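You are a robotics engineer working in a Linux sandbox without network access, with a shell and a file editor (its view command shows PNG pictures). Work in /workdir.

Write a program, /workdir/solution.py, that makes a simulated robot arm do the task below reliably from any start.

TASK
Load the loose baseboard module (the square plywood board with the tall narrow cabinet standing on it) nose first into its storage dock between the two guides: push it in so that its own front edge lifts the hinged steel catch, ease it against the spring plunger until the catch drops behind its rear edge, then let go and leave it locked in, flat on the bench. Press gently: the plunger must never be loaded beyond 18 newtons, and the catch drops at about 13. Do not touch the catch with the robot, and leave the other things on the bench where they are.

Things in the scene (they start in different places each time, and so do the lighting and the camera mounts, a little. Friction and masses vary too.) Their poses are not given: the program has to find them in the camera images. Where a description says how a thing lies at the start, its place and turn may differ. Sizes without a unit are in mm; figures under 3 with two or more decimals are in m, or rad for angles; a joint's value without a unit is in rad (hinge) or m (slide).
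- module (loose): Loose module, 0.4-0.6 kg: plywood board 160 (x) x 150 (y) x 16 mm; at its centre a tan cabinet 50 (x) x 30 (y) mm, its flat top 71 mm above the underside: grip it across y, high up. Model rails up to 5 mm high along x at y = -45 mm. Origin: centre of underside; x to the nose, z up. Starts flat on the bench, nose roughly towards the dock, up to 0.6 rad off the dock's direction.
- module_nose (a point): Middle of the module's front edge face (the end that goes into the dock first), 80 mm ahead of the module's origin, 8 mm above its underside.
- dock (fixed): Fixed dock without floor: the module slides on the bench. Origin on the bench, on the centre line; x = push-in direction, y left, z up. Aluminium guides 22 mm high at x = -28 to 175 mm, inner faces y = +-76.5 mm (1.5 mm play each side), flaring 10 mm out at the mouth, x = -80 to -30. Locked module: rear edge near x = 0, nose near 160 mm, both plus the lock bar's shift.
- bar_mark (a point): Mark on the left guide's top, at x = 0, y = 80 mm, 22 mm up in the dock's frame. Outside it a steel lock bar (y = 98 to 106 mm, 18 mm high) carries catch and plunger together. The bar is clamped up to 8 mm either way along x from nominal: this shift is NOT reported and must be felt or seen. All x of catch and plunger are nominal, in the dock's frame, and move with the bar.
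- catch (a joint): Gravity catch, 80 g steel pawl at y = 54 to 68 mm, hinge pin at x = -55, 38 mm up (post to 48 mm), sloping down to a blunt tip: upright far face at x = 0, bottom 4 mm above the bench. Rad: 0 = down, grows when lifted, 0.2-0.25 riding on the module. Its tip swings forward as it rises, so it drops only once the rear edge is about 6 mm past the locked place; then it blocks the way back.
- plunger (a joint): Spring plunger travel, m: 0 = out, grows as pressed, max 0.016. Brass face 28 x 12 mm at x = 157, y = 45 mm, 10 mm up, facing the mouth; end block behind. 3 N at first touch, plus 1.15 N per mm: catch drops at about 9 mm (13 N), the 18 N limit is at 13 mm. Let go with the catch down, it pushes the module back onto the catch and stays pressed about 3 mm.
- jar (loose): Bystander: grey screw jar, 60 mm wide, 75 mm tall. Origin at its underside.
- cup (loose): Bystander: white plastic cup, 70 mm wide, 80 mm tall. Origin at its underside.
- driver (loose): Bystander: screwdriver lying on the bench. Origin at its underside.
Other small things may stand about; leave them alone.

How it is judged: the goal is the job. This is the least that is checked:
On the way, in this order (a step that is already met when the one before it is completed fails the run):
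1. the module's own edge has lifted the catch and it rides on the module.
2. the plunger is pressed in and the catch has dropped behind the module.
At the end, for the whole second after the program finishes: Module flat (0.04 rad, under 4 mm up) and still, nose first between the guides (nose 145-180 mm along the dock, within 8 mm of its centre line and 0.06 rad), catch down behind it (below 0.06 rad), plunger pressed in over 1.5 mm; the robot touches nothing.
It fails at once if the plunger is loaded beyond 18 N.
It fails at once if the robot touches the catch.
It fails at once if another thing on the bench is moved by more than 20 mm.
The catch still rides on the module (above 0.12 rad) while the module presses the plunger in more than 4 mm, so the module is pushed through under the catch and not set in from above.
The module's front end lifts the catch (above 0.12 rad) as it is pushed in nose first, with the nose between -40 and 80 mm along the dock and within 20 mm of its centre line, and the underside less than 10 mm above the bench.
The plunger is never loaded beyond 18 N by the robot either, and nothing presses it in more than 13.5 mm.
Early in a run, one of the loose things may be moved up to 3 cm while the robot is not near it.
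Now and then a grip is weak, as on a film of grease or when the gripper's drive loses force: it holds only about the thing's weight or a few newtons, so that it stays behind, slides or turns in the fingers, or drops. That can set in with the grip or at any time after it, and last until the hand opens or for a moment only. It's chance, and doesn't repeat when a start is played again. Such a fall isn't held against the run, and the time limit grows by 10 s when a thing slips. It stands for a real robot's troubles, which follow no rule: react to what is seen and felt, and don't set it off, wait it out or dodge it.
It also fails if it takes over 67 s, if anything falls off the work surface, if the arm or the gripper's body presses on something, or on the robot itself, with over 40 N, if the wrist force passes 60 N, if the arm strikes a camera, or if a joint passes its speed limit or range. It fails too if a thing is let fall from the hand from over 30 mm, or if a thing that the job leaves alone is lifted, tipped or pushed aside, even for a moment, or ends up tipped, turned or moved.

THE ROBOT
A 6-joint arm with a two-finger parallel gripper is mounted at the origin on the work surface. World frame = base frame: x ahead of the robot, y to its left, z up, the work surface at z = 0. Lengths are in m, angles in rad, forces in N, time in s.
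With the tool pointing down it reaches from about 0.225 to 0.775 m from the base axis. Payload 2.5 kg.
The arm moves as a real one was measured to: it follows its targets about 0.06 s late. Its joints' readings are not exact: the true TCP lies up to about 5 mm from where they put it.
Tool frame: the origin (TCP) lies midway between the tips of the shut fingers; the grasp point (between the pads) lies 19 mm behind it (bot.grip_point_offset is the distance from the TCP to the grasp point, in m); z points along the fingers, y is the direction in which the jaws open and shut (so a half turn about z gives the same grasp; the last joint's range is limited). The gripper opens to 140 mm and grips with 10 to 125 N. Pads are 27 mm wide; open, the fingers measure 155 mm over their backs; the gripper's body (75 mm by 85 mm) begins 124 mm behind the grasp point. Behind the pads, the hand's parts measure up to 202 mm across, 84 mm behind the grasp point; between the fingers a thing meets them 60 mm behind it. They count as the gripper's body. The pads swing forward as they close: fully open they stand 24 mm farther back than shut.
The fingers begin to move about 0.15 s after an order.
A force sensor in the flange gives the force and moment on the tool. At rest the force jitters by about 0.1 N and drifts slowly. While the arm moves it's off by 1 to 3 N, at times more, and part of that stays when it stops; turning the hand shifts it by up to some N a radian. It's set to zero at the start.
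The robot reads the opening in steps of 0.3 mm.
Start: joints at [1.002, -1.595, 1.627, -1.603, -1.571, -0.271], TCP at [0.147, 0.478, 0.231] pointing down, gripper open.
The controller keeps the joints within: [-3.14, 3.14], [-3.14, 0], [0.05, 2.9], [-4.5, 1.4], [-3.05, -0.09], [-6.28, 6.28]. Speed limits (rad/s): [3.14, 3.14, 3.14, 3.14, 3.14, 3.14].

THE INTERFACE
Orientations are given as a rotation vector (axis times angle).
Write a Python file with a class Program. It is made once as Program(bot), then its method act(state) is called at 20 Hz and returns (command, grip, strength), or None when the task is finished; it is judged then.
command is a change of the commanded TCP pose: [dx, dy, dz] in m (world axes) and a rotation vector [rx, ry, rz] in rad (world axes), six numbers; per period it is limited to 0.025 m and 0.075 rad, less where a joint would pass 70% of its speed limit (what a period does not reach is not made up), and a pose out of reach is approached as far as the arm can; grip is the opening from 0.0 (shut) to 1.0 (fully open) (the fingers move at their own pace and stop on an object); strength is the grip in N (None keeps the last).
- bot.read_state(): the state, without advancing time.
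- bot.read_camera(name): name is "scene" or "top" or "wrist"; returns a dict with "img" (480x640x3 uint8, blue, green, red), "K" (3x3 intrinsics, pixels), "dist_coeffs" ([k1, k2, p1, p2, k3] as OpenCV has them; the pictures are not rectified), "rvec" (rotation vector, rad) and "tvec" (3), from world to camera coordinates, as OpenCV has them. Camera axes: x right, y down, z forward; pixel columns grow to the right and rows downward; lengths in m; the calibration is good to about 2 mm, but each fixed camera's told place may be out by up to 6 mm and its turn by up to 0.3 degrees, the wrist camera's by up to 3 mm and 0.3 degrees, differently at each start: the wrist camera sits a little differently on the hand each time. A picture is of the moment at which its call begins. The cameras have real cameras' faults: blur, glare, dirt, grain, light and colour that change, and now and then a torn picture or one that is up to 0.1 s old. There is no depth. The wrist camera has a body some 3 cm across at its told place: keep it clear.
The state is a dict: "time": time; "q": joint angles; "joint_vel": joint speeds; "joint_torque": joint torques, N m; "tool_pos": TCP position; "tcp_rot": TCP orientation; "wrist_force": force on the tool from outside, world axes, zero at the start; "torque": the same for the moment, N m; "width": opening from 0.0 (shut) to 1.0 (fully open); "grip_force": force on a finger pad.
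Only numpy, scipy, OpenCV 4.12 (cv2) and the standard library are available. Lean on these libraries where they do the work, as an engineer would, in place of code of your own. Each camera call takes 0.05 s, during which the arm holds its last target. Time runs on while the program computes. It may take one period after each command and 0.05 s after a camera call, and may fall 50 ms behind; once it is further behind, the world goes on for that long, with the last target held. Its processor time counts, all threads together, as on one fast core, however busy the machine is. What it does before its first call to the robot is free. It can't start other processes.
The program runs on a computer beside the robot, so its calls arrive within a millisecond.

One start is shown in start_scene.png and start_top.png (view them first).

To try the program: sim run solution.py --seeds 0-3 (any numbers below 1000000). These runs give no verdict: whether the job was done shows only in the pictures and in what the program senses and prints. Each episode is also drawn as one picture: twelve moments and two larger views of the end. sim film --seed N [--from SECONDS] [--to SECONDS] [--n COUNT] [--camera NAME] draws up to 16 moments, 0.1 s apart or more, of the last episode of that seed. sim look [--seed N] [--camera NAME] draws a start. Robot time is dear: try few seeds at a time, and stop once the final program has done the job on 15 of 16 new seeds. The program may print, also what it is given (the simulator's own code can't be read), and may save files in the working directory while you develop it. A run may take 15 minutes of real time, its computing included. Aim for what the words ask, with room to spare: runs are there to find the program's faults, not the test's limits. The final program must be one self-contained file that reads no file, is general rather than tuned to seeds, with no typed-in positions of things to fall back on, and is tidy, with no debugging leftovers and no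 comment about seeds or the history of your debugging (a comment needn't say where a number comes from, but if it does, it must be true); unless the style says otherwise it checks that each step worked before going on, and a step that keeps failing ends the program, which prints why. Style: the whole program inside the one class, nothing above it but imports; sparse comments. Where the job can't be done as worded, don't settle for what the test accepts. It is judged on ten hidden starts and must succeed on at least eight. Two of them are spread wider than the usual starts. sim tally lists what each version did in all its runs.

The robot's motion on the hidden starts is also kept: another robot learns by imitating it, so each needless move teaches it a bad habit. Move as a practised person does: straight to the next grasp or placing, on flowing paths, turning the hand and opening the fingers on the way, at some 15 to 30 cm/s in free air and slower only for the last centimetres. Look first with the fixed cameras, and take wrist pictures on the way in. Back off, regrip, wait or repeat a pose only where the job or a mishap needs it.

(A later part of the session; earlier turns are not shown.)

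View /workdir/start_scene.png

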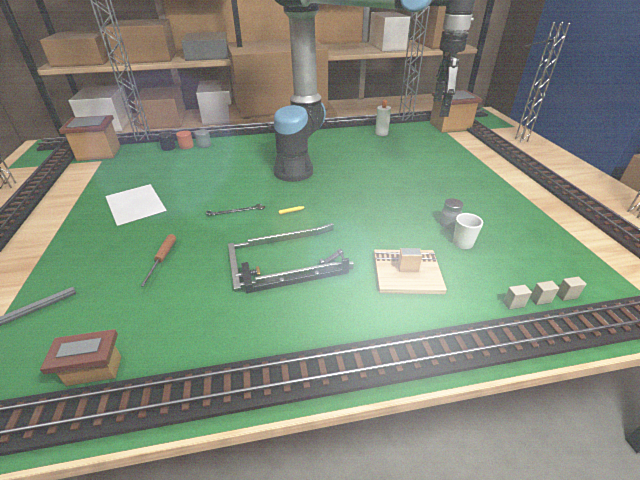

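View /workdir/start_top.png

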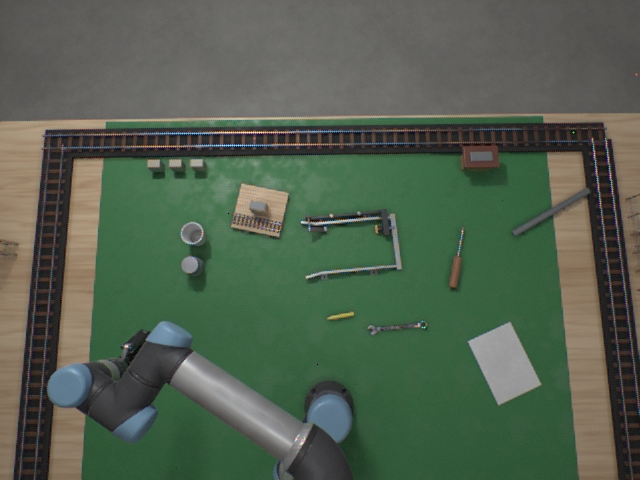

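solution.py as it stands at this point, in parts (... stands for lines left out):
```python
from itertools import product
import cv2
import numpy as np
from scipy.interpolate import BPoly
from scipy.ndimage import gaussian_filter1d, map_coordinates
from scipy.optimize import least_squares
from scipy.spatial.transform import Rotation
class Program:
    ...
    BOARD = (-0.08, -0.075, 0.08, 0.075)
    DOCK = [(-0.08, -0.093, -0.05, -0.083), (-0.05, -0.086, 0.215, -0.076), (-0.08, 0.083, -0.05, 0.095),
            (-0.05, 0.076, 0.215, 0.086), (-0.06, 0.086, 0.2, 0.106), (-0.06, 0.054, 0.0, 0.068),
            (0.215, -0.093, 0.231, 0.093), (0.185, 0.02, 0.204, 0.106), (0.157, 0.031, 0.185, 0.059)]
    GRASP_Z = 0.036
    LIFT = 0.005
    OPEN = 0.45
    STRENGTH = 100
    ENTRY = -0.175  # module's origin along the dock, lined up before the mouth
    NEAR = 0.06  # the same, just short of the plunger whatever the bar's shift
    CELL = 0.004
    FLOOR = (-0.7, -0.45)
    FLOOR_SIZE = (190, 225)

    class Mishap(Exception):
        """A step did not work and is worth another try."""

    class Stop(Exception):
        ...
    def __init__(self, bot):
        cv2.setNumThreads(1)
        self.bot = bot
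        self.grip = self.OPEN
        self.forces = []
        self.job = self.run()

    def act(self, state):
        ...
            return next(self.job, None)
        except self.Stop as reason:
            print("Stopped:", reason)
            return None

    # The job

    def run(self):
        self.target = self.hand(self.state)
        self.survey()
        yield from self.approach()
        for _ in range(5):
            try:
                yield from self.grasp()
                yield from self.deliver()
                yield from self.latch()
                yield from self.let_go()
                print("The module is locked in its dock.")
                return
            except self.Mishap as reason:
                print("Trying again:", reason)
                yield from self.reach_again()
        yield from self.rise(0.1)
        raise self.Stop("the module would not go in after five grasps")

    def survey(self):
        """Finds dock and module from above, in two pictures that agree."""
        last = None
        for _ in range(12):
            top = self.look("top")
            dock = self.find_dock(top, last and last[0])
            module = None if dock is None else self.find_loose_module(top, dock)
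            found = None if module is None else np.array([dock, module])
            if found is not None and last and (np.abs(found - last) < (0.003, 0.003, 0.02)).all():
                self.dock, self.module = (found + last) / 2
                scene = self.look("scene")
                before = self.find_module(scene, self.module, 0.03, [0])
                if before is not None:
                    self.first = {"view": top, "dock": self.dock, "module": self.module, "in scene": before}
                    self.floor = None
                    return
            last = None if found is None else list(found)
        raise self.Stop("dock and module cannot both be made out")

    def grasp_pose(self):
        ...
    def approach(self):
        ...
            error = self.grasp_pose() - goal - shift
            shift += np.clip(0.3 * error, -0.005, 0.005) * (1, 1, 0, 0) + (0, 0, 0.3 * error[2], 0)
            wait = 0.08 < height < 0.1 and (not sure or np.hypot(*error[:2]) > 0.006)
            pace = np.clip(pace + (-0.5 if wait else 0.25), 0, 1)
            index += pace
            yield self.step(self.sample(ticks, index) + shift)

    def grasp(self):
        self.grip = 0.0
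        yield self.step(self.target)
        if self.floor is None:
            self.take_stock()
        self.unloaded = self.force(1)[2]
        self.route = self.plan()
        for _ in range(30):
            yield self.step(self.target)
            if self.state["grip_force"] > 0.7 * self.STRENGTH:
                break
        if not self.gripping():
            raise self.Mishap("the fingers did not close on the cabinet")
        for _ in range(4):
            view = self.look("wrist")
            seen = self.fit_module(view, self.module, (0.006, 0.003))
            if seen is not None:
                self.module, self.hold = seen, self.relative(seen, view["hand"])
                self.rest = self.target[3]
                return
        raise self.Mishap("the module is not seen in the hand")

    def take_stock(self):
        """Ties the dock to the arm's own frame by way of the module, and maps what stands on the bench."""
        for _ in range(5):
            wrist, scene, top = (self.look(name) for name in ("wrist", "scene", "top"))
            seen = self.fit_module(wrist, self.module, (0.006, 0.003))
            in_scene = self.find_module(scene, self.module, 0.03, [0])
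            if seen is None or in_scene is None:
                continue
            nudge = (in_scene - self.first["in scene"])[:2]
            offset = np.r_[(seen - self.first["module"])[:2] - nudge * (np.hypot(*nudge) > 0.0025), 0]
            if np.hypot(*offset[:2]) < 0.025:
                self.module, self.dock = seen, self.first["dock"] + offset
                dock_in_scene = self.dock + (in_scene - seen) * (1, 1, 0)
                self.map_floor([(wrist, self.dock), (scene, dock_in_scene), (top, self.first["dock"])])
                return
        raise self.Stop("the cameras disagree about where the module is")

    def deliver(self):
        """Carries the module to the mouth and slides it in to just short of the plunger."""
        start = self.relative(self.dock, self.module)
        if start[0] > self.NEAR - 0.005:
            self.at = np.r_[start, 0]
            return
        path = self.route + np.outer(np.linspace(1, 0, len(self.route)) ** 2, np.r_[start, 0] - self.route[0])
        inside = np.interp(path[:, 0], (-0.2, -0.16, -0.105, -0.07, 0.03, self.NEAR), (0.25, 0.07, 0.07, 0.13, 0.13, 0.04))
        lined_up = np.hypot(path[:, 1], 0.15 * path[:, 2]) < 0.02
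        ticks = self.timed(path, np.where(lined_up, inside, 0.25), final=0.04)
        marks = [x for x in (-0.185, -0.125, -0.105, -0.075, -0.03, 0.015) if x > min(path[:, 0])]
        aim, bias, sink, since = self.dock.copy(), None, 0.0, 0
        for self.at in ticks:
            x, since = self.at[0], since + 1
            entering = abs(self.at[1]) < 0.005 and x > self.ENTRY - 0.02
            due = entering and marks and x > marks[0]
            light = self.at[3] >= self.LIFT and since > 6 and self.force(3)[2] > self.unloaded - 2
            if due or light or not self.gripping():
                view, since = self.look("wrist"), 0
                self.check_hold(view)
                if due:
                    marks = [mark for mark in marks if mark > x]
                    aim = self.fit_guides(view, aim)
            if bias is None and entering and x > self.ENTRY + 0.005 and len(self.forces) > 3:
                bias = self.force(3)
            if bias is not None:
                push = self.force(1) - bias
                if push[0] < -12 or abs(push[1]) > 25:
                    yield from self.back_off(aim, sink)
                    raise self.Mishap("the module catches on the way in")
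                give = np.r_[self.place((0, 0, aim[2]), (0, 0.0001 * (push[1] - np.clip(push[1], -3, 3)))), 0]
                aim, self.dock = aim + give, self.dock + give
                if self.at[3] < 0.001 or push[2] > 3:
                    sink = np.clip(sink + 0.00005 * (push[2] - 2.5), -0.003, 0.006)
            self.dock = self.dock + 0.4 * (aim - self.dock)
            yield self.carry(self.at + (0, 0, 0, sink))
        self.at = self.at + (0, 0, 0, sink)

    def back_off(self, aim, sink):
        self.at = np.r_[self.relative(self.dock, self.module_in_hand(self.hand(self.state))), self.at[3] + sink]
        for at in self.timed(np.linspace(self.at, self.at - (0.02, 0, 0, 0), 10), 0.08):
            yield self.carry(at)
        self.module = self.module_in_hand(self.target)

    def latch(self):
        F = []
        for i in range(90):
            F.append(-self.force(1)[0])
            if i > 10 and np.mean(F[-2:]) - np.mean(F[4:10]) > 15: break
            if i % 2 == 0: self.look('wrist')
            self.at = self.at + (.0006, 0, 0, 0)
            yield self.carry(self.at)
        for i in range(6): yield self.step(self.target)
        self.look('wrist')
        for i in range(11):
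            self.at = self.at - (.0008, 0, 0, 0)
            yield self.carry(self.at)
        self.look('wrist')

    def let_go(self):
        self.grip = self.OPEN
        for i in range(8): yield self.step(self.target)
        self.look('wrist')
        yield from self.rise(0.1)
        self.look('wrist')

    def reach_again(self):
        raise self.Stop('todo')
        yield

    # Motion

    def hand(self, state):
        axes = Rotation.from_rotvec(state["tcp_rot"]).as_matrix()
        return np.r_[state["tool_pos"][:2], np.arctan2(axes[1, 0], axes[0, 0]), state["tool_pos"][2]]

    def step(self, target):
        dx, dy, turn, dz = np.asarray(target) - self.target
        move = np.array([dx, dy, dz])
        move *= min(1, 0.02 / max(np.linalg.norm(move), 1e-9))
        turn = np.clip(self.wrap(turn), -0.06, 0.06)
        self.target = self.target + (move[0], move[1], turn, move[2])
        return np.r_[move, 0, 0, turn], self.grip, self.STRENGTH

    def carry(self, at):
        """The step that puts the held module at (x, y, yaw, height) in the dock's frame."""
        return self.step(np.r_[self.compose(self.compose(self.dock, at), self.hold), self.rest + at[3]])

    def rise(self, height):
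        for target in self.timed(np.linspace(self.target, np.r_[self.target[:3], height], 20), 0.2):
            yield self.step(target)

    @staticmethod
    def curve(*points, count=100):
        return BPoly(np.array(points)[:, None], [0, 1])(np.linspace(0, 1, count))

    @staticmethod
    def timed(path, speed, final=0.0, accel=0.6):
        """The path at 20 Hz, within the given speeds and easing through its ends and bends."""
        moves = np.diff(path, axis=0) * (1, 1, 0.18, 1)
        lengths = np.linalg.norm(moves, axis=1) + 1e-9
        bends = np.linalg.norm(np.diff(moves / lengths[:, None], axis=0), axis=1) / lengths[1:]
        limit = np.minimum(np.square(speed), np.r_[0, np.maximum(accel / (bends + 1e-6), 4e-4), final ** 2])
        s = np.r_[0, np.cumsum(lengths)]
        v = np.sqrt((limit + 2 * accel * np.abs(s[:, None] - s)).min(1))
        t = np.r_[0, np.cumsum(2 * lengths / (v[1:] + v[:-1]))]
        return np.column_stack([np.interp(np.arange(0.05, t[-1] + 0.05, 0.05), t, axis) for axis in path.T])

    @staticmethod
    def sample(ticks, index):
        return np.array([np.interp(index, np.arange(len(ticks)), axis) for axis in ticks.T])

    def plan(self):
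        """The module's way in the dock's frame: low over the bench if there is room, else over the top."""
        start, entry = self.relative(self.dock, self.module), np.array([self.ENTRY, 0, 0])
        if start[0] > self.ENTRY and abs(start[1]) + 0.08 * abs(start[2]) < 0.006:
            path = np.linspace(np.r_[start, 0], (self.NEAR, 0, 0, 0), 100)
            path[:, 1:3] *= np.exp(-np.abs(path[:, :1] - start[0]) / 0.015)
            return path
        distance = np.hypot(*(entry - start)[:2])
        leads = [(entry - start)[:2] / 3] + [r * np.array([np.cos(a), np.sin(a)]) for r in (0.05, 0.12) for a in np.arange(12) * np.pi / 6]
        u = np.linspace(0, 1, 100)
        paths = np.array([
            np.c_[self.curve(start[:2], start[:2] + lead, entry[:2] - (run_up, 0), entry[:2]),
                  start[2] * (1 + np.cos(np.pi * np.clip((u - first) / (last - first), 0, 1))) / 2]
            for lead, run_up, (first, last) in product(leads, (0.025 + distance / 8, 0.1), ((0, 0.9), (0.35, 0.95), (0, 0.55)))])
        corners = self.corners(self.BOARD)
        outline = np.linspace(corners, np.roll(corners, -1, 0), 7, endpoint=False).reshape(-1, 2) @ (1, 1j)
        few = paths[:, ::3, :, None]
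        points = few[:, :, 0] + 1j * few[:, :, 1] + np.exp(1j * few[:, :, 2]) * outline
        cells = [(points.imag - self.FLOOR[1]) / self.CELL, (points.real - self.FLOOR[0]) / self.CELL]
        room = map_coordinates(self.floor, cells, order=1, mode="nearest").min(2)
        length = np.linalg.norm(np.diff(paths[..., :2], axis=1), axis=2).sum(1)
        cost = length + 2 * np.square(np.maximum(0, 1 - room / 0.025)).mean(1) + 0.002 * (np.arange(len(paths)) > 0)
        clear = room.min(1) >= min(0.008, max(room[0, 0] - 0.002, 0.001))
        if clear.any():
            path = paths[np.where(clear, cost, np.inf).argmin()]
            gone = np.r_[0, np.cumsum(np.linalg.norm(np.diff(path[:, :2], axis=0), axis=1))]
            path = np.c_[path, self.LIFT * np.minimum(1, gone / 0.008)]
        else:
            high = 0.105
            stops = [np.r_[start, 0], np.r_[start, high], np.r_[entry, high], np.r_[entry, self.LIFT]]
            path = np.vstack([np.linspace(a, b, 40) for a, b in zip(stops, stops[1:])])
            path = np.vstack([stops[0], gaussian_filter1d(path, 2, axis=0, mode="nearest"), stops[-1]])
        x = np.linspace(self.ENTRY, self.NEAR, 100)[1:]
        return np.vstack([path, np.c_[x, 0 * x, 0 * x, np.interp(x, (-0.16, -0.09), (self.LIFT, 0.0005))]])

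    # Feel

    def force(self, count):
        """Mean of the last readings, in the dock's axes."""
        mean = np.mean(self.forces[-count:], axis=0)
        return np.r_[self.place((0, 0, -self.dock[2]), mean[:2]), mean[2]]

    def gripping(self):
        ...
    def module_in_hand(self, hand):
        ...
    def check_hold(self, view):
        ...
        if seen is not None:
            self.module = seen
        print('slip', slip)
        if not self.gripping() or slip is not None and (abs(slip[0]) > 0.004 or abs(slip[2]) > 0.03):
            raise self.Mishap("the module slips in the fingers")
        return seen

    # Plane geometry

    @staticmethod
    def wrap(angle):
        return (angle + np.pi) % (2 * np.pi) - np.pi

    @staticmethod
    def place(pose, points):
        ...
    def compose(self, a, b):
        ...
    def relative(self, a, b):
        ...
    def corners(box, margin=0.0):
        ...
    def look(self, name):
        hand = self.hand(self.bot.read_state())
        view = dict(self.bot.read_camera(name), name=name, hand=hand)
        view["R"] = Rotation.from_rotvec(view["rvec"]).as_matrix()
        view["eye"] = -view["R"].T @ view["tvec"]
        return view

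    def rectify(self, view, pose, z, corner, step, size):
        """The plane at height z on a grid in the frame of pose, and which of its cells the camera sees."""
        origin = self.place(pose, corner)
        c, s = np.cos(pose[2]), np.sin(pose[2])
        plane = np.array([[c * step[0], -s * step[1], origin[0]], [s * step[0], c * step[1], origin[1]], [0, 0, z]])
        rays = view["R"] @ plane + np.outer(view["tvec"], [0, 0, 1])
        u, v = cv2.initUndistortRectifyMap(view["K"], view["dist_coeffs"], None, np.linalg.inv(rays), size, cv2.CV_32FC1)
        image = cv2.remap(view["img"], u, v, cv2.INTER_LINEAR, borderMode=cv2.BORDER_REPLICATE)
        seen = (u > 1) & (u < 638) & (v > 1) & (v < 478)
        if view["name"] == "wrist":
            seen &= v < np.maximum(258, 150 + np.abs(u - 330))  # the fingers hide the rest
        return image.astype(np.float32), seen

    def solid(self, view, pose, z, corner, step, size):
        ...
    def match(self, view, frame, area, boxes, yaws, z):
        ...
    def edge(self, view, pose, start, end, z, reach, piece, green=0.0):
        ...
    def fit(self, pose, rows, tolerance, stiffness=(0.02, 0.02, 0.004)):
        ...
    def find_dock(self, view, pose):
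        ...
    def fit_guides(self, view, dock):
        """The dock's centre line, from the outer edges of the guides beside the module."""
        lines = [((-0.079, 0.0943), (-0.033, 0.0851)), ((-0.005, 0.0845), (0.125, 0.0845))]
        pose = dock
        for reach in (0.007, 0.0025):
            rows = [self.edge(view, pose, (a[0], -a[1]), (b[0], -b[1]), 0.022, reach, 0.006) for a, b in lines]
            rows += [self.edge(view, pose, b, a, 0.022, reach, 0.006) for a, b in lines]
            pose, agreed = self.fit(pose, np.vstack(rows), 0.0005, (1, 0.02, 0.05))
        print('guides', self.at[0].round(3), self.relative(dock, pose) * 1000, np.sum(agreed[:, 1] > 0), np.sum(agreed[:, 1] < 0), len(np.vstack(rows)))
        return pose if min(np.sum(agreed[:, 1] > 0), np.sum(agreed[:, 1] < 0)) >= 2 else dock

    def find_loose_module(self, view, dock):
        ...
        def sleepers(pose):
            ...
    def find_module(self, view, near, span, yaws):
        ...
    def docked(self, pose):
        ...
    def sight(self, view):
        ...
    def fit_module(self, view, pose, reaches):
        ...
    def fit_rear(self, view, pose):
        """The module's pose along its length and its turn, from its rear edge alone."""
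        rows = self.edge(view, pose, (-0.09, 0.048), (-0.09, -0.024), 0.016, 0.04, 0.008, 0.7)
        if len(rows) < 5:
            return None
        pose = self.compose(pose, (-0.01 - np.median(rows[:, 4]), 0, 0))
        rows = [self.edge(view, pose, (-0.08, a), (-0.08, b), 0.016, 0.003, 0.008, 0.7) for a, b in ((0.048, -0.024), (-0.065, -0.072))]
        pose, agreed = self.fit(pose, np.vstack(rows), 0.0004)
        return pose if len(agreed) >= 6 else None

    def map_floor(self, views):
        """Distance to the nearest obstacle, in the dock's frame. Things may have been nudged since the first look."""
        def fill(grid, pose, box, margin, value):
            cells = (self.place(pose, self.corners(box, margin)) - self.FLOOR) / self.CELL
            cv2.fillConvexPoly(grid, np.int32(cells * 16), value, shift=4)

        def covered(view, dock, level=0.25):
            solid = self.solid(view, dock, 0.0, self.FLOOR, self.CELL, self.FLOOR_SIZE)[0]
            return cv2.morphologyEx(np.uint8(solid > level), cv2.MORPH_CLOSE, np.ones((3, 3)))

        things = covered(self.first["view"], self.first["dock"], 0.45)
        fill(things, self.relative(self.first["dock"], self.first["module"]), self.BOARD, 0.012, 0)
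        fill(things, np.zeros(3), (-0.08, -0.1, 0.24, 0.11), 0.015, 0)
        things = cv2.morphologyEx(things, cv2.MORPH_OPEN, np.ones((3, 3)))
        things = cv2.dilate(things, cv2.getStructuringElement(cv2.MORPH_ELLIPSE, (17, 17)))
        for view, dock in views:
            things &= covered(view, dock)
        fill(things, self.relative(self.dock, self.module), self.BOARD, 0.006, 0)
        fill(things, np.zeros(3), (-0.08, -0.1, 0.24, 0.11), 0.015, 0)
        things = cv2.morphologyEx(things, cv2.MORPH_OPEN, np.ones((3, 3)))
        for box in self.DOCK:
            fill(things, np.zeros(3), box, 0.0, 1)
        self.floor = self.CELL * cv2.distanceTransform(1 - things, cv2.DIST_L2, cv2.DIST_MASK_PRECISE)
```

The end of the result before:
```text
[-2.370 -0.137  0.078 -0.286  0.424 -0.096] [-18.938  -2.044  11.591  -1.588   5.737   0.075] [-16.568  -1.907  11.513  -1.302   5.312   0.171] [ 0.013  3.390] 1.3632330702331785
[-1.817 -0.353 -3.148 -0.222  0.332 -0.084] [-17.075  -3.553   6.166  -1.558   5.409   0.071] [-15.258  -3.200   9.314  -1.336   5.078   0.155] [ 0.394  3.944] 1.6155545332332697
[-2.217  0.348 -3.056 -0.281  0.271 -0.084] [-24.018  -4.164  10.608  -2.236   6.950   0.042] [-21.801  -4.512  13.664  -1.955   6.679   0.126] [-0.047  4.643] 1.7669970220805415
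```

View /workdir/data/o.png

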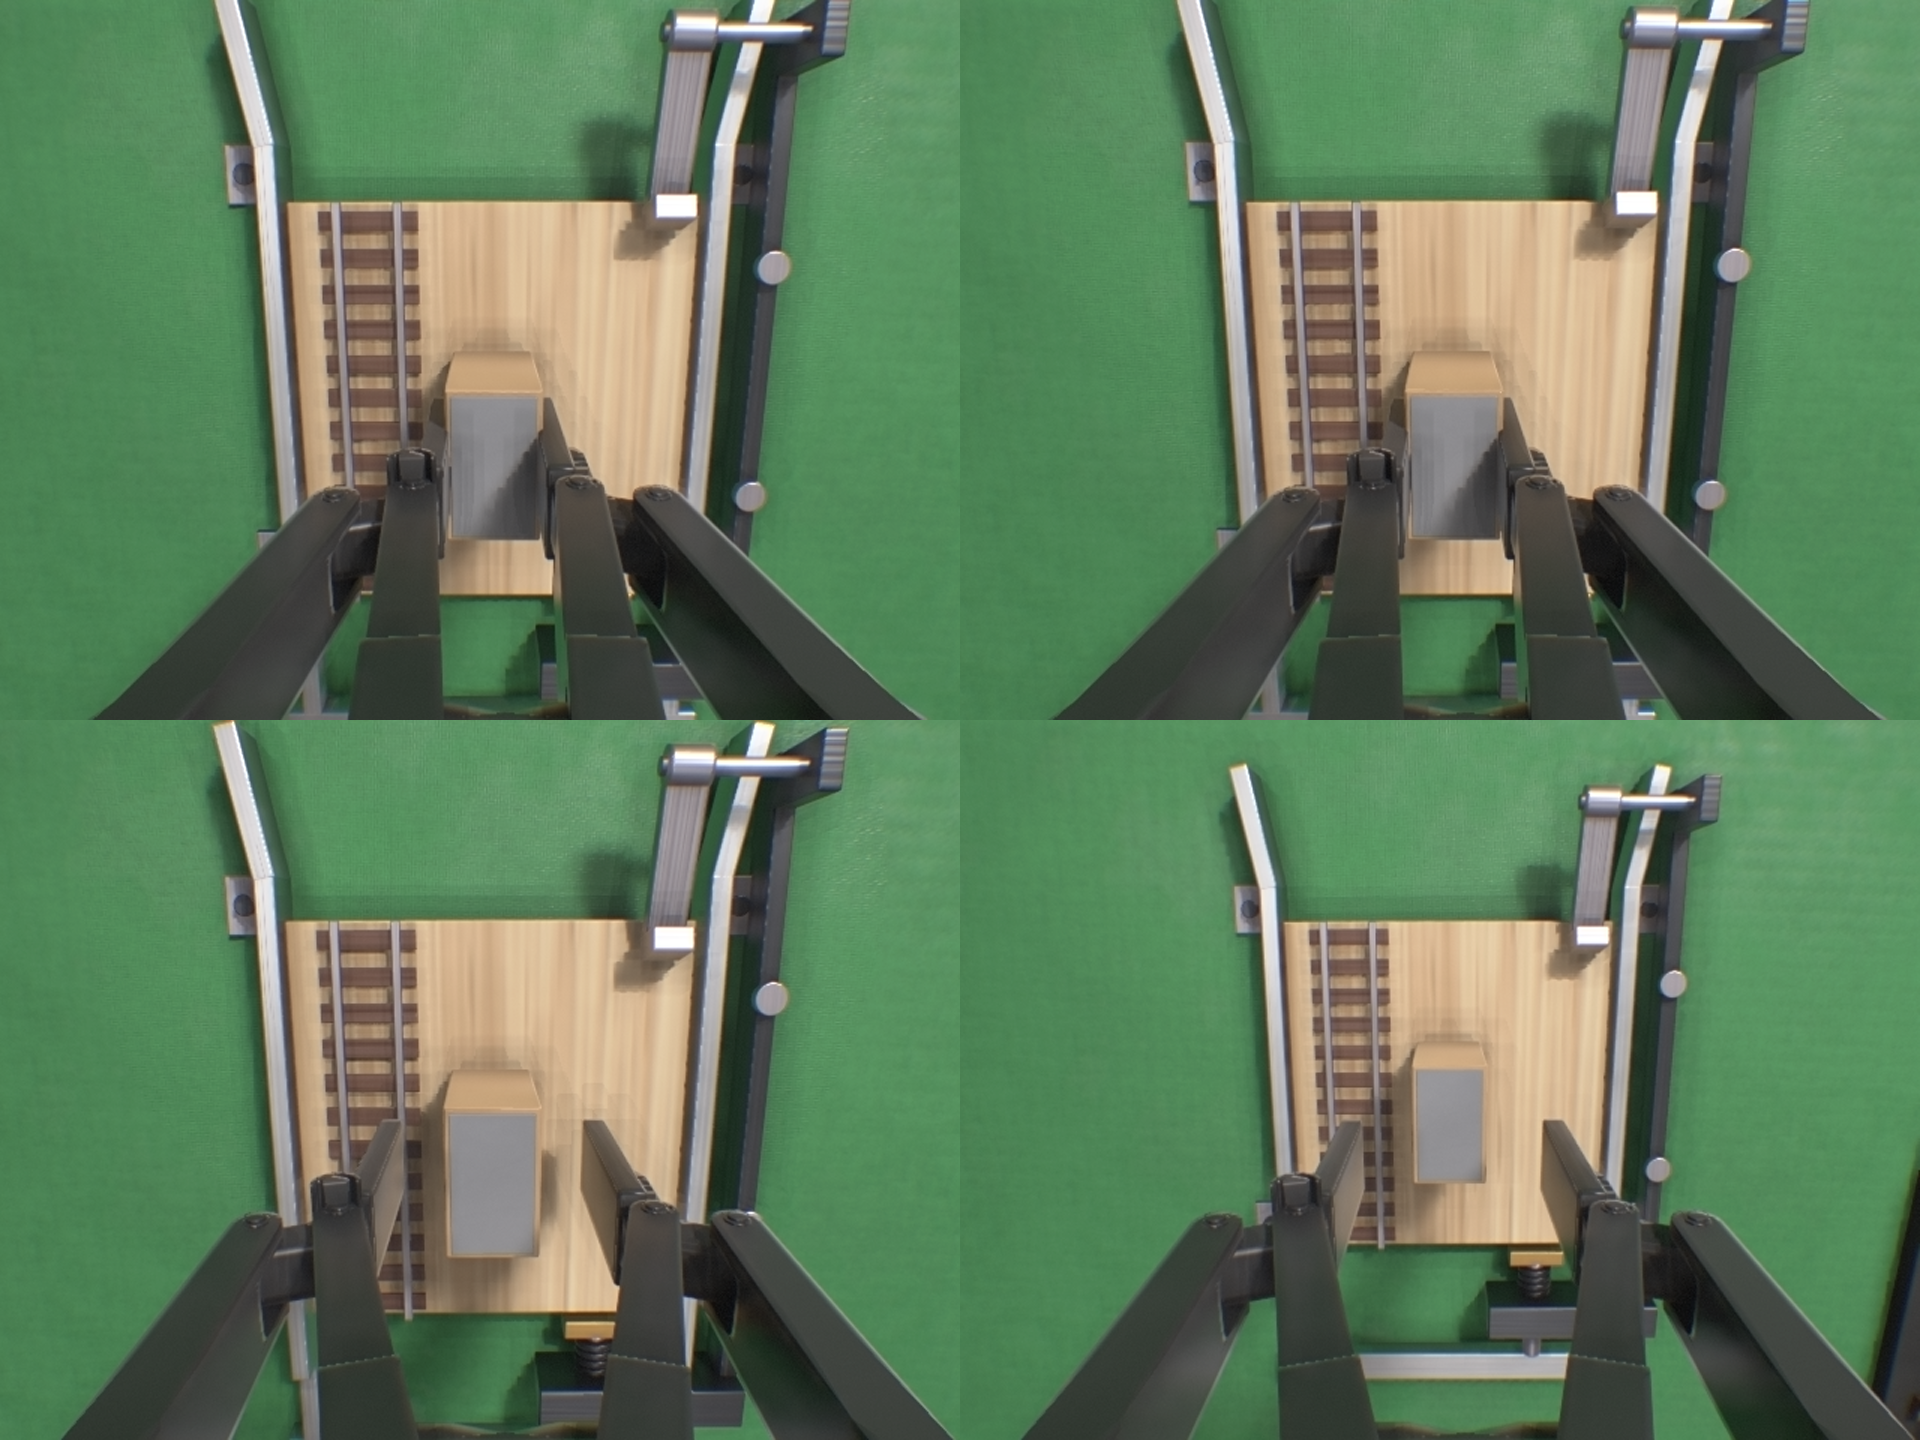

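```bash
cd /workdir; python3 - <<'E'
s=open('solution.py').read()
def between(a,b,new):
    global s
    i=s.index(a); j=s.index(b,i); s=s[:i]+new+s[j:]
def rep(a,b):
    global s
    assert s.count(a)==1,(a,s.count(a)); s=s.replace(a,b)
between("    def run(self):","    def survey(self):",'''    def run(self):
        self.target = self.hand(self.state)
        self.survey()
        yield from self.approach()
        for _ in range(5):
            try:
                yield from self.grasp()
                yield from self.deliver()
                yield from self.press()
                trouble = "the catch does not hold the module"
            except self.Mishap as mishap:
                trouble = mishap
            seen = yield from self.let_go()
            if seen and self.locked():
                yield from self.rise(0.1)
                print("The module is locked in its dock.")
                return
            print("Gripping again:", trouble)
            yield from self.reach_again(seen)
        yield from self.rise(0.1)
        raise self.Stop(f"five grasps did not do it: {trouble}")

''')
between("    def grasp(self):","    def take_stock",'''    def grasp(self):
        self.grip = 0.0
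        yield self.step(self.target)
        if self.floor is None:
            self.take_stock()
        self.route = self.plan()
        yield self.step(self.target)
        self.bias = self.force() - (0, 0, self.WEIGHT)
        for _ in range(12):
            if self.gripping():
                break
            yield self.step(self.target)
        else:
            raise self.Mishap("the fingers have no firm hold of the cabinet")
        for _ in range(4):
            yield self.step(self.target)
            view = self.look("wrist")
            seen = self.fit_module(view, self.module, (0.006, 0.003))
            if seen is not None:
                self.module, self.hold = seen, self.relative(seen, view["hand"])
                self.slid, self.sink = 0.0, 0.0
                return
        raise self.Mishap("the module is not seen in the hand")

''')
between("    def deliver(self):","    # Motion",'''    def deliver(self):
        """Carries the module to the mouth and slides it in to just short of the plunger."""
        start = np.r_[self.relative(self.dock, self.module), 0]
        path = self.route + np.outer(np.linspace(1, 0, len(self.route)) ** 2, start - self.route[0])
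        inside = np.interp(path[:, 0], (-0.2, -0.16, -0.11, -0.07, 0.02, self.NEAR), (0.25, 0.08, 0.08, 0.14, 0.14, self.CREEP))
        speed = np.where(np.hypot(path[:, 1], 0.15 * path[:, 2]) < 0.02, inside, 0.25)
        marks, aim, since = [-0.168, -0.09, -0.04, 0.015], self.dock, 0
        for self.at in self.timed(path, speed, final=self.CREEP * (start[0] < self.NEAR)):
            x, y, _, height = self.at
            since += 1
            entering = abs(y) < 0.007 and x > self.ENTRY and height <= self.LIFT
            due = entering and any(mark < x for mark in marks)
            light = height > 0.004 and since > 5 and self.force(3)[2] > self.bias[2] + 3
            if due or light or not self.gripping():
                view, since = self.look("wrist"), 0
                if height < 0.02 or not self.gripping():
                    self.check_hold(view)
                if due:
                    marks = [mark for mark in marks if mark > x]
                    aim = self.fit_guides(view, aim)
            if entering and x < -0.158 and height > 0.004:
                self.bias = self.force(9)
            elif entering:
                push = self.force() - self.bias
                if push[0] < -13 or abs(push[1]) > 25:
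                    yield from self.back_off(0.02)
                    raise self.Mishap("the module catches on the way in")
                give = self.compose((0, 0, aim[2]), (0, 0.0001 * (push[1] - np.clip(push[1], -3, 3)), 0)) * (1, 1, 0)
                aim, self.dock = aim + give, self.dock + give
                if height < 0.001 or push[2] > 3:
                    self.ride_bench()
            self.dock = self.dock + 0.4 * (aim - self.dock)
            yield self.carry(self.at)

    def press(self):
        """Feels for the plunger, presses it until the catch drops, and eases the module back to the catch."""
        free, last, travel, load = None, self.depth(), 0.0, 0.0
        for tick in range(120):
            if tick >= 3:
                thrust, depth = self.thrust(), self.depth()
                free = thrust if free is None else free
                load = thrust - free
                if load < 1.8:
                    free += 0.3 * load
                    self.touch = depth + (depth - last) / 2
                # A spring of 3 N and 1.15 N/mm cannot be in much farther than its load says.
                self.touch = max(self.touch, depth - max(load, 0) / 1150)
                travel, last = depth - self.touch, depth
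                print('press', tick, round(depth * 1000, 2), round(travel * 1000, 2), round(load, 2), self.force() - self.bias, round(self.sink * 1000, 2))
                if travel > 0.011 or load > 16 or depth > 0.105:
                    break
            if tick % (2 if travel > 0.008 else 5) == 1 or not self.gripping():
                view = self.look("wrist")
                if self.check_hold(view) and travel > 0.007 and self.catch_dropped(view):
                    break
            self.ride_bench()
            speed = self.CREEP if load < 1.8 else np.interp(travel, (0.006, 0.008), (0.015, 0.008))
            self.at = self.at + (0.05 * speed, 0, 0, 0)
            yield self.carry(self.at)
        for _ in range(3):
            yield self.carry(self.at)
            print('dwell', (self.depth() - self.touch) * 1000, self.thrust() - free)
        if travel < 0.007:
            yield from self.back_off(0.008)
            self.touch = None
            raise self.Mishap("the plunger does not give as it should")
        for self.at in self.timed(np.linspace(self.at, np.r_[self.touch + 0.0042, self.at[1:]], 10), 0.02, accel=0.15):
            self.ride_bench()
            yield self.carry(self.at)

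    def back_off(self, distance):
        stopped = np.r_[self.depth(), self.at[1:]]
        for self.at in self.timed(np.linspace(stopped, stopped - (distance, 0, 0, 0), 10), 0.08):
            yield self.carry(self.at)
        self.module = self.module_in_hand(self.target)

    def let_go(self):
        """Opens the hand and tells whether the module is seen afterwards."""
        self.grip = self.OPEN
        for _ in range(14):
            yield self.step(self.target)
            if self.state["width"] > 0.33:
                break
        for _ in range(3):
            yield self.step(self.target)
            seen = self.sight(self.look("wrist"))
            if seen is not None:
                self.module = seen
                return True
        return False

    def locked(self):
        """Only the catch can hold the released module against the plunger's spring."""
        print('rest', self.touch, self.relative(self.dock, self.module))
        return self.touch is not None and 0.0016 < self.relative(self.dock, self.module)[0] - self.touch < 0.006

    def reach_again(self, seen):
        goal = self.grasp_pose()
        _, aside, turn = self.relative(goal, self.target)
        if seen and abs(aside) < 0.01 and abs(turn) < 0.15 and self.target[3] < 0.06:
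            yield from self.move(np.linspace(self.target, goal, 20), 0.12)
        else:
            above = np.r_[self.target[:3], 0.17]
            yield from self.move(self.curve(self.target, above, above, np.r_[(goal[:3] + above[:3]) / 2, 0.17]), 0.25)
            yield from self.approach()

''')
rep("self.rest + at[3]])","self.GRASP_Z + at[3] + self.sink])")
between("    def rise(self","    @staticmethod\n    def curve",'''    def move(self, path, speed):
        for target in self.timed(path, speed):
            yield self.step(target)

    def rise(self, height):
        yield from self.move(np.linspace(self.target, np.r_[self.target[:3], height], 20), 0.2)

''')
between("    def force(self","    # Plane geometry",'''    def force(self, count=1):
        """Median of the last readings, in the dock's axes."""
        force = np.median(self.forces[-count:], axis=0)
        return np.r_[self.place((0, 0, -self.dock[2]), force[:2]), force[2]]

    def thrust(self):
        """Force against the nose, up to a constant, from the flange's moment: far steadier than its force."""
        moment = self.place((0, 0, -self.dock[2]), self.state["torque"][:2])[1]
        return (moment + 0.08 * self.force(2)[2]) / self.LEVER

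    def ride_bench(self):
        """Lets the bench bear half the module's weight, so that pushing does not dig the nose in."""
        borne = self.force()[2] - self.bias[2]
        self.sink = np.clip(self.sink + 0.00005 * (borne - self.WEIGHT / 2), -0.003, 0.007)

    def gripping(self):
        return 0.15 < self.state["width"] < 0.25 and self.state["grip_force"] > 0.3 * self.STRENGTH

    def module_in_hand(self, hand):
        return self.compose(hand, self.relative(self.hold, np.zeros(3)))

    def depth(self):
        return self.relative(self.dock, self.module_in_hand(self.hand(self.state)))[0] + self.slid

    def check_hold(self, view):
        """Tells whether the module is seen in the hand; a mishap if it has slipped."""
        expected = self.module_in_hand(view["hand"])
        seen = self.fit_rear(view, expected)
        turn = 0.0
        if seen is not None:
            self.module = seen
            self.slid, _, turn = self.relative(expected, seen)
        print('slip', seen is not None, round(self.slid * 1000, 2), round(turn, 4))
        if not self.gripping() or abs(self.slid) > 0.003 or abs(turn) > 0.03:
            raise self.Mishap("the module slips in the fingers")
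        return seen is not None

''')
rep('''    STRENGTH = 100
''','''    STRENGTH = 100
    WEIGHT = 5.0
    LEVER = 0.375  # from the force sensor down to the module's nose
    CREEP = 0.022
''')
rep("        self.forces = []\n","        self.forces = []\n        self.floor = None\n        self.touch = None  # the module's place along the dock where it meets the plunger\n")
rep("                    self.floor = None\n","")
rep('''        hand = self.hand(self.bot.read_state())
        view = dict(self.bot.read_camera(name), name=name, hand=hand)''','''        state = self.bot.read_state()
        view = dict(self.bot.read_camera(name), name=name, hand=self.hand(state), width=state["width"])''')
rep("150 + np.abs(u - 330))","235 - 190 * view[\"width\"] + np.abs(u - 330))")
rep("(1, 0.02, 0.05))","(10, 0.02, 0.1))")
rep("(-0.09, 0.048), (-0.09, -0.024), 0.016, 0.04, 0.008","(-0.08, 0.048), (-0.08, -0.024), 0.016, 0.055, 0.008")
rep("(-0.01 - np.median","(-np.median")
rep('''    def map_floor(''','''    def catch_dropped(self, view):
        """Once the catch is down, the mat shows between its tip and the module's rear edge."""
        def green(y):
            patch = self.rectify(view, self.module, 0.016, (-0.0845, y), (0.0005, 0.001), (6, 8))[0]
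            _, g, r = patch.mean((0, 1))
            return (g - r) / (g + 10)

        print('gap', green(0.057), green(0.025))
        return green(0.057) > max(0.06, 0.45 * green(0.025))

    def map_floor(''')
rep('''            path = np.linspace(np.r_[start, 0], (self.NEAR, 0, 0, 0), 100)
            path[:, 1:3] *= np.exp(-np.abs(path[:, :1] - start[0]) / 0.015)''','''            path = np.linspace(np.r_[start, 0], (min(start[0] - 0.008, 0.075) if start[0] > self.NEAR else self.NEAR, 0, 0, 0), 100)
            path[:, 1:3] *= np.exp(-np.abs(path[:, :1] - start[0]) / 0.015)''')
open('solution.py','w').write(s)
E
cat solution.py wrap.txt > dev.py; sim run dev.py --seeds 2-3
```

```text
seed 2: ran (13.69 s, 0.09 s of it while the program computed)
  peaks (forces smoothed over 0.04 s; joint_speed as a share of its limit): {'wrist_N': 16.34, 'joint_speed': 0.23}
  printed:
    LOG runs/r_1837361094.pkl
    slip True 0.11 -0.001
    guides -0.164 [0. 0. 0.] 0 0 0
    slip True -6.48 -0.0011
    rest None [-0.094  -0.0002  0.0004]
    Gripping again: the module slips in the fingers
    slip True 0.0 0.0001
    guides -0.093 [-0.     -1.1985 -1.0033] 4 5 9
    slip True 0.04 0.0009
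    guides -0.087 [-0.      0.3231 -0.8595] 4 5 9
    slip True -0.0 0.0005
    guides -0.034 [-0.0002 -0.54   -2.7122] 7 8 15
    slip True -0.0 0.0003
    guides 0.022 [ 0.0113 -0.2012 -0.3142] 16 16 32
    slip True 0.02 0.0005
    press 3 61.86 -1.34 0.0 [-2.2202  0.0845  2.6019] 0.73
    press 4 62.94 -0.54 -0.35 [-1.7827  0.8422  1.5904] 0.74
    press 5 64.07 -0.56 -0.21 [-2.1223 -0.3082  1.7314] 0.69
    press 6 65.14 -0.53 0.21 [-2.5697 -0.1497  2.5297] 0.65
    slip True 0.04 0.0003
    press 7 66.54 -0.7 0.58 [-2.8276  0.7544  2.6598] 0.65
    press 8 67.35 -0.41 0.15 [-1.9551  1.7652  2.4278] 0.66
    press 9 68.43 -0.54 -0.05 [-1.4322  1.5606  2.3615] 0.66
    press 10 69.53 -0.55 0.04 [-2.1421  0.7571  2.4722] 0.65
    press 11 70.63 -0.55 -0.0 [-1.8128  0.7757  1.6965] 0.65
    slip True 0.03 0.0003
    press 12 72.04 -0.7 0.36 [-2.0924  0.2766  3.0203] 0.61
    press 13 72.83 -0.4 0.26 [-2.4469  1.1084  2.5779] 0.64
    press 14 73.9 -0.53 0.04 [-1.4775  1.2088  3.2386] 0.64
    press 15 75.01 -0.55 0.02 [-1.8078  0.6216  3.6415] 0.68
    press 16 76.13 -0.56 -0.32 [-2.1251  0.7994  2.2534] 0.73
    slip True 0.05 0.0004
    press 17 77.59 -0.73 -0.23 [-2.6084  0.376   2.0583] 0.72
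    press 18 78.4 -0.4 -0.25 [-1.9215  0.4289  2.0413] 0.7
    press 19 79.41 0.6 3.37 [-5.7329 -0.0308  4.3583] 0.68
    press 20 80.06 1.26 3.9 [-5.5174  0.0643  4.1601] 0.77
    press 21 80.77 1.96 4.35 [-6.354  -0.1528  3.8021] 0.85
    slip True 0.0 0.0008
    press 22 81.53 2.72 4.92 [-7.0367 -0.34    3.264 ] 0.92
    press 23 82.03 3.22 5.22 [-7.9131 -0.4848  3.9703] 0.96
    press 24 82.66 3.86 5.9 [-8.1608 -0.7887  4.1427] 1.03
    press 25 83.32 4.52 6.56 [-8.6714 -0.7019  4.2918] 1.11
    press 26 83.97 5.17 7.17 [-9.0707 -1.2783  4.0515] 1.2
    slip True -0.16 0.0018
    press 27 84.61 5.81 8.12 [-9.9973 -1.7577  4.2194] 1.28
    press 28 85.1 6.3 8.46 [-10.3112  -0.8639   4.7224] 1.36
    press 29 85.73 6.92 8.97 [-11.1578  -1.1413   3.8896] 1.48
    press 30 86.34 7.53 9.42 [-11.8303  -0.7874   3.4759] 1.55
    press 31 86.85 8.05 9.92 [-12.3514  -1.5896   3.8554] 1.59
    slip True -0.4 0.0031
    gap 0.04428124 0.17812824
    press 32 87.13 8.32 10.48 [-13.3646  -1.7017   3.093 ] 1.66
    press 33 87.39 8.58 10.56 [-12.8343  -1.7418   3.0189] 1.69
    slip True -0.73 0.003
    gap 0.0428386 0.17756522
    press 34 87.47 8.67 11.06 [-14.0279  -1.8173   3.5871] 1.72
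    press 35 87.73 8.93 11.3 [-13.6944  -1.1316   3.1985] 1.77
    slip True -0.47 0.0033
    gap 0.035910256 0.17743602
    press 36 88.41 9.61 11.72 [-14.0738  -1.4459   2.8683] 1.81
    press 37 88.68 9.88 11.91 [-13.9612  -1.4649   3.1009] 1.83
    slip True -0.49 0.0034
    gap 0.015708812 0.1784195
    press 38 89.08 10.27 12.42 [-15.0376  -1.6665   3.3263] 1.86
    press 39 89.35 10.54 12.62 [-15.3625  -1.8137   3.379 ] 1.9
    slip True -0.5 0.0032
    gap -0.00052822975 0.17771198
    press 40 89.75 10.94 13.24 [-15.2788  -2.1322   3.3571] 1.94
    press 41 90.01 11.2 13.43 [-15.7338  -1.9558   3.5942] 1.98
    dwell 11.508433169588592 13.667020049248807
    dwell 11.579613031908659 13.833000613900072
    dwell 11.584418968898753 13.852185462148595
    rest 0.0788028758876855 [ 0.082  -0.0006 -0.0002]
    The module is locked in its dock.
seed 3: ran (22.45 s)
  peaks (forces smoothed over 0.04 s; joint_speed as a share of its limit): {'wrist_N': 23.48, 'joint_speed': 0.28}
  printed:
    LOG runs/r_1837361114.pkl
    slip True 0.02 0.0007
    guides -0.166 [0. 0. 0.] 0 0 0
    slip True 0.27 -0.0018
    guides -0.084 [ 0.0002 -1.1892 -0.8316] 4 4 8
    slip True 0.21 -0.0018
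    guides -0.037 [-0.0001 -0.5417 -3.5777] 8 8 16
    slip True 0.22 -0.0017
    guides 0.019 [ 0.0051 -0.642  -5.7155] 15 16 31
    slip True 0.12 -0.0006
    press 3 61.94 -1.47 0.0 [-1.4837 -0.0772  2.2647] 0.93
    press 4 63.0 -0.53 -0.24 [-1.5007 -1.0329  1.624 ] 0.92
    press 5 64.12 -0.56 -0.16 [-1.5827 -1.4187  2.1165] 0.88
    press 6 65.22 -0.55 0.05 [-1.9165 -1.2555  2.2726] 0.86
    slip True 0.12 -0.0005
    press 7 66.65 -0.72 0.48 [-2.3091 -0.7178  2.8242] 0.85
    press 8 67.43 -0.39 0.06 [-1.9135 -0.5866  2.1758] 0.86
    press 9 68.51 -0.54 -0.03 [-1.3666 -0.7404  3.247 ] 0.85
    press 10 69.62 -0.55 0.07 [-1.5467 -0.4858  3.1343] 0.88
    press 11 70.67 0.5 3.66 [-5.5668 -0.8619  5.5106] 0.91
    slip True -0.47 -0.0006
    press 12 70.68 0.51 7.38 [-9.2796 -1.6338  7.1669] 1.07
    press 13 70.88 0.71 10.7 [-12.806   -2.3822   8.8715] 1.3
    press 14 71.1 0.93 14.15 [-16.3062  -3.435   10.2052] 1.62
    press 15 71.37 1.2 17.07 [-19.3803  -3.6983  10.5994] 2.0
    dwell 1.4197060237434167 18.800315461072138
    dwell 1.4675310764095535 18.55580736994723
    dwell 1.463131790629707 18.166280546664808
    rest None [ 0.0632  0.     -0.0002]
    Gripping again: the plunger does not give as it should
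    slip True 0.11 -0.0005
    guides 0.063 [-0.003  -0.2176 -0.6053] 25 26 52
    slip True 0.13 -0.0005
    press 3 57.07 -0.69 0.0 [-0.7755  0.3515  2.7102] 0.8
    press 4 58.17 -0.55 -0.2 [-0.8349  0.6119  2.8748] 0.81
    press 5 59.3 -0.56 -0.26 [-1.0686  0.4279  1.8428] 0.83
    press 6 60.41 -0.55 -0.2 [-1.849   0.3055  1.659 ] 0.8
    slip True 0.15 0.0001
    press 7 61.83 -0.71 0.52 [-2.0678  0.3258  2.8792] 0.76
    press 8 62.6 -0.39 0.33 [-1.5214  0.0832  3.028 ] 0.78
    press 9 63.68 -0.54 -0.07 [-0.4877  0.2155  1.916 ] 0.8
    press 10 64.79 -0.56 -0.11 [-0.5358 -0.1156  2.7628] 0.77
    press 11 65.9 -0.55 0.04 [-1.096  -0.3058  2.3175] 0.79
    slip True 0.15 0.0
    press 12 67.31 -0.7 0.39 [-2.4108 -0.7606  2.4328] 0.78
    press 13 68.1 -0.4 0.16 [-1.8984 -0.811   3.6146] 0.78
    press 14 69.18 -0.54 -0.08 [-2.0248  0.1547  2.3098] 0.83
    press 15 70.3 -0.56 -0.38 [-1.6129  0.0954  1.7789] 0.82
    press 16 71.05 0.19 3.73 [-6.3571 -1.3709  4.0924] 0.79
    slip True 0.14 0.0003
    press 17 71.34 0.48 11.9 [-14.7442  -3.58    10.6308] 0.87
    press 18 71.5 0.64 15.88 [-18.5093  -5.0142  12.7494] 1.27
    press 19 71.76 0.91 18.49 [-21.0426  -5.1848  12.3175] 1.78
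    dwell 1.149582995094961 19.836392044148944
    dwell 1.2031015487214414 19.633817472899604
    dwell 1.196822102054948 19.37721853230138
    rest None [0.0638 0.     0.0006]
    Gripping again: the plunger does not give as it should
    slip True 0.0 -0.0
    guides 0.063 [-0.0033 -0.0017  0.1935] 26 26 52
    slip True 0.04 0.0
    press 3 57.59 -0.58 0.0 [-2.0966 -0.1165  3.7648] 0.78
    press 4 58.68 -0.55 -0.45 [-1.8016  0.0991  2.4369] 0.84
    press 5 59.81 -0.56 -0.69 [-2.3812  0.4743  1.6673] 0.84
    press 6 60.93 -0.56 -0.34 [-2.1318  1.2936  2.1009] 0.8
    slip True 0.03 0.0005
    press 7 62.32 -0.69 0.45 [-3.0588  0.3454  3.059 ] 0.78
    press 8 63.11 -0.39 0.13 [-2.4796  0.1423  3.0049] 0.8
    press 9 64.18 -0.54 -0.25 [-1.7847  0.6866  2.3109] 0.83
    press 10 65.3 -0.56 -0.23 [-2.0769  0.2837  2.8012] 0.82
    press 11 66.39 -0.55 -0.06 [-1.4791  0.0094  2.714 ] 0.84
    slip True 0.04 0.0005
    press 12 67.83 -0.72 0.28 [-2.4614  0.2329  2.9665] 0.85
    press 13 68.62 -0.4 -0.16 [-1.9783  0.2251  2.4996] 0.87
    press 14 69.71 -0.54 -0.29 [-1.8287  0.0481  2.3852] 0.87
    press 15 70.72 0.48 3.67 [-6.7594 -0.3234  4.922 ] 0.86
    press 16 71.25 1.0 8.81 [-12.2308  -2.3867   8.7416] 0.98
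    slip True 0.01 0.0007
    press 17 71.42 1.17 12.06 [-15.5652  -2.4996   9.5413] 1.3
    press 18 71.63 1.38 15.07 [-18.2739  -4.0105  10.7762] 1.65
    press 19 71.9 1.65 17.96 [-20.4623  -5.5405  11.4666] 2.06
    dwell 1.8351130152578636 19.85959266962857
    dwell 1.8697337607664621 19.5409335176991
    dwell 1.8677308758499045 19.23024251240578
    rest None [0.0638 0.     0.0008]
    Gripping again: the plunger does not give as it should
    slip True 0.0 -0.0001
    guides 0.063 [-0.0037  0.0065 -0.0648] 26 26 52
    slip True 0.03 -0.0002
    press 3 57.55 -0.57 0.0 [-0.7312  2.3221  3.0388] 0.81
    press 4 58.65 -0.55 -0.68 [-0.3914  1.8673  2.2231] 0.84
    press 5 59.77 -0.56 -0.46 [-0.0877  1.583   2.7975] 0.83
    press 6 60.88 -0.55 -0.23 [-0.4794  0.7014  2.2882] 0.84
    slip True 0.04 0.0004
    press 7 62.31 -0.71 0.31 [-1.1138  0.8028  3.5274] 0.83
    press 8 63.09 -0.39 -0.1 [-0.3436  1.2321  2.4345] 0.88
    press 9 64.18 -0.54 -0.65 [-0.0546  0.294   0.9504] 0.88
    press 10 65.28 -0.55 -0.28 [-0.7484  0.308   1.8151] 0.8
    press 11 66.39 -0.55 0.36 [-0.9256  0.1388  3.5069] 0.77
    slip True 0.03 0.0003
    press 12 67.78 -0.7 0.88 [-1.6813  0.3927  4.513 ] 0.82
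    press 13 68.58 -0.4 -0.03 [-0.6202  0.6909  3.2697] 0.92
    press 14 69.67 -0.54 -0.82 [0.0901 0.684  1.1469] 0.96
    press 15 70.71 0.5 3.32 [-4.1788 -1.2268  4.6559] 0.89
    press 16 71.24 1.03 8.74 [-10.2277  -2.6671   9.1868] 1.0
    slip True -0.0 0.0006
    press 17 71.38 1.18 11.92 [-13.3443  -3.5113   9.7094] 1.33
    press 18 71.61 1.4 14.75 [-16.965   -5.016    9.8341] 1.69
    press 19 71.88 1.67 17.73 [-19.5217  -5.1734  10.3616] 2.06
    dwell 1.829249623292506 19.66712385262168
    dwell 1.8628902524683855 19.371204019595524
    dwell 1.8640111493990197 18.98447064679374
    rest None [ 0.0637 -0.      0.0005]
    Gripping again: the plunger does not give as it should
    slip True -0.01 -0.0001
    guides 0.063 [-0.0037  0.0577 -0.0494] 26 26 52
    slip True 0.01 -0.0002
    press 3 57.47 -0.56 0.0 [-2.0367 -0.1599  3.3811] 0.71
    press 4 58.57 -0.55 -0.36 [-2.0181 -0.2834  2.5048] 0.75
    press 5 59.69 -0.56 -0.43 [-2.7796 -1.4827  2.1353] 0.75
    press 6 60.8 -0.55 -0.32 [-1.9152 -0.9352  2.3357] 0.73
    slip True -1.44 0.0003
    press 7 60.77 0.02 0.39 [-2.8477 -0.5096  3.2365] 0.72
    press 8 61.56 -0.39 0.02 [-2.0351 -0.1729  3.1127] 0.76
    press 9 62.63 -0.54 -0.33 [-1.8197 -0.1939  2.2773] 0.79
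    press 10 63.74 -0.55 -0.37 [-1.4545 -0.9188  2.1251] 0.78
    press 11 64.85 -0.56 -0.08 [-1.8611 -0.6399  2.7672] 0.76
    slip True 0.03 0.0004
    press 12 67.74 -1.44 0.39 [-2.5433 -0.8048  2.7896] 0.78
    press 13 68.53 -0.39 -0.13 [-1.5828 -0.485   2.292 ] 0.79
    press 14 69.6 -0.54 -0.08 [-1.3002 -1.0826  3.6922] 0.78
    press 15 70.68 0.54 3.98 [-5.9686 -1.6936  6.0267] 0.84
    press 16 71.23 1.09 8.31 [-10.5248  -3.5566   8.4139] 1.02
    slip True -0.01 0.0006
    press 17 71.4 1.26 11.17 [-13.3811  -4.3041   9.233 ] 1.31
    press 18 71.59 1.46 14.15 [-15.9808  -5.1849   9.6063] 1.65
    press 19 71.86 1.73 17.11 [-19.5037  -5.0249   9.887 ] 2.0
    dwell 1.8926848893224546 19.000345352194376
    dwell 1.9228703470400288 18.71377069427501
    dwell 1.9254364333808476 18.458323518737526
    rest None [ 0.0637 -0.      0.0005]
    Gripping again: the plunger does not give as it should
    Stopped: five grasps did not do it: the plunger does not give as it should
seed 2 drawn, picture: /workdir/pics/film_21_2.png
seed 3 drawn, picture: /workdir/pics/film_21_3.png
2 run
```

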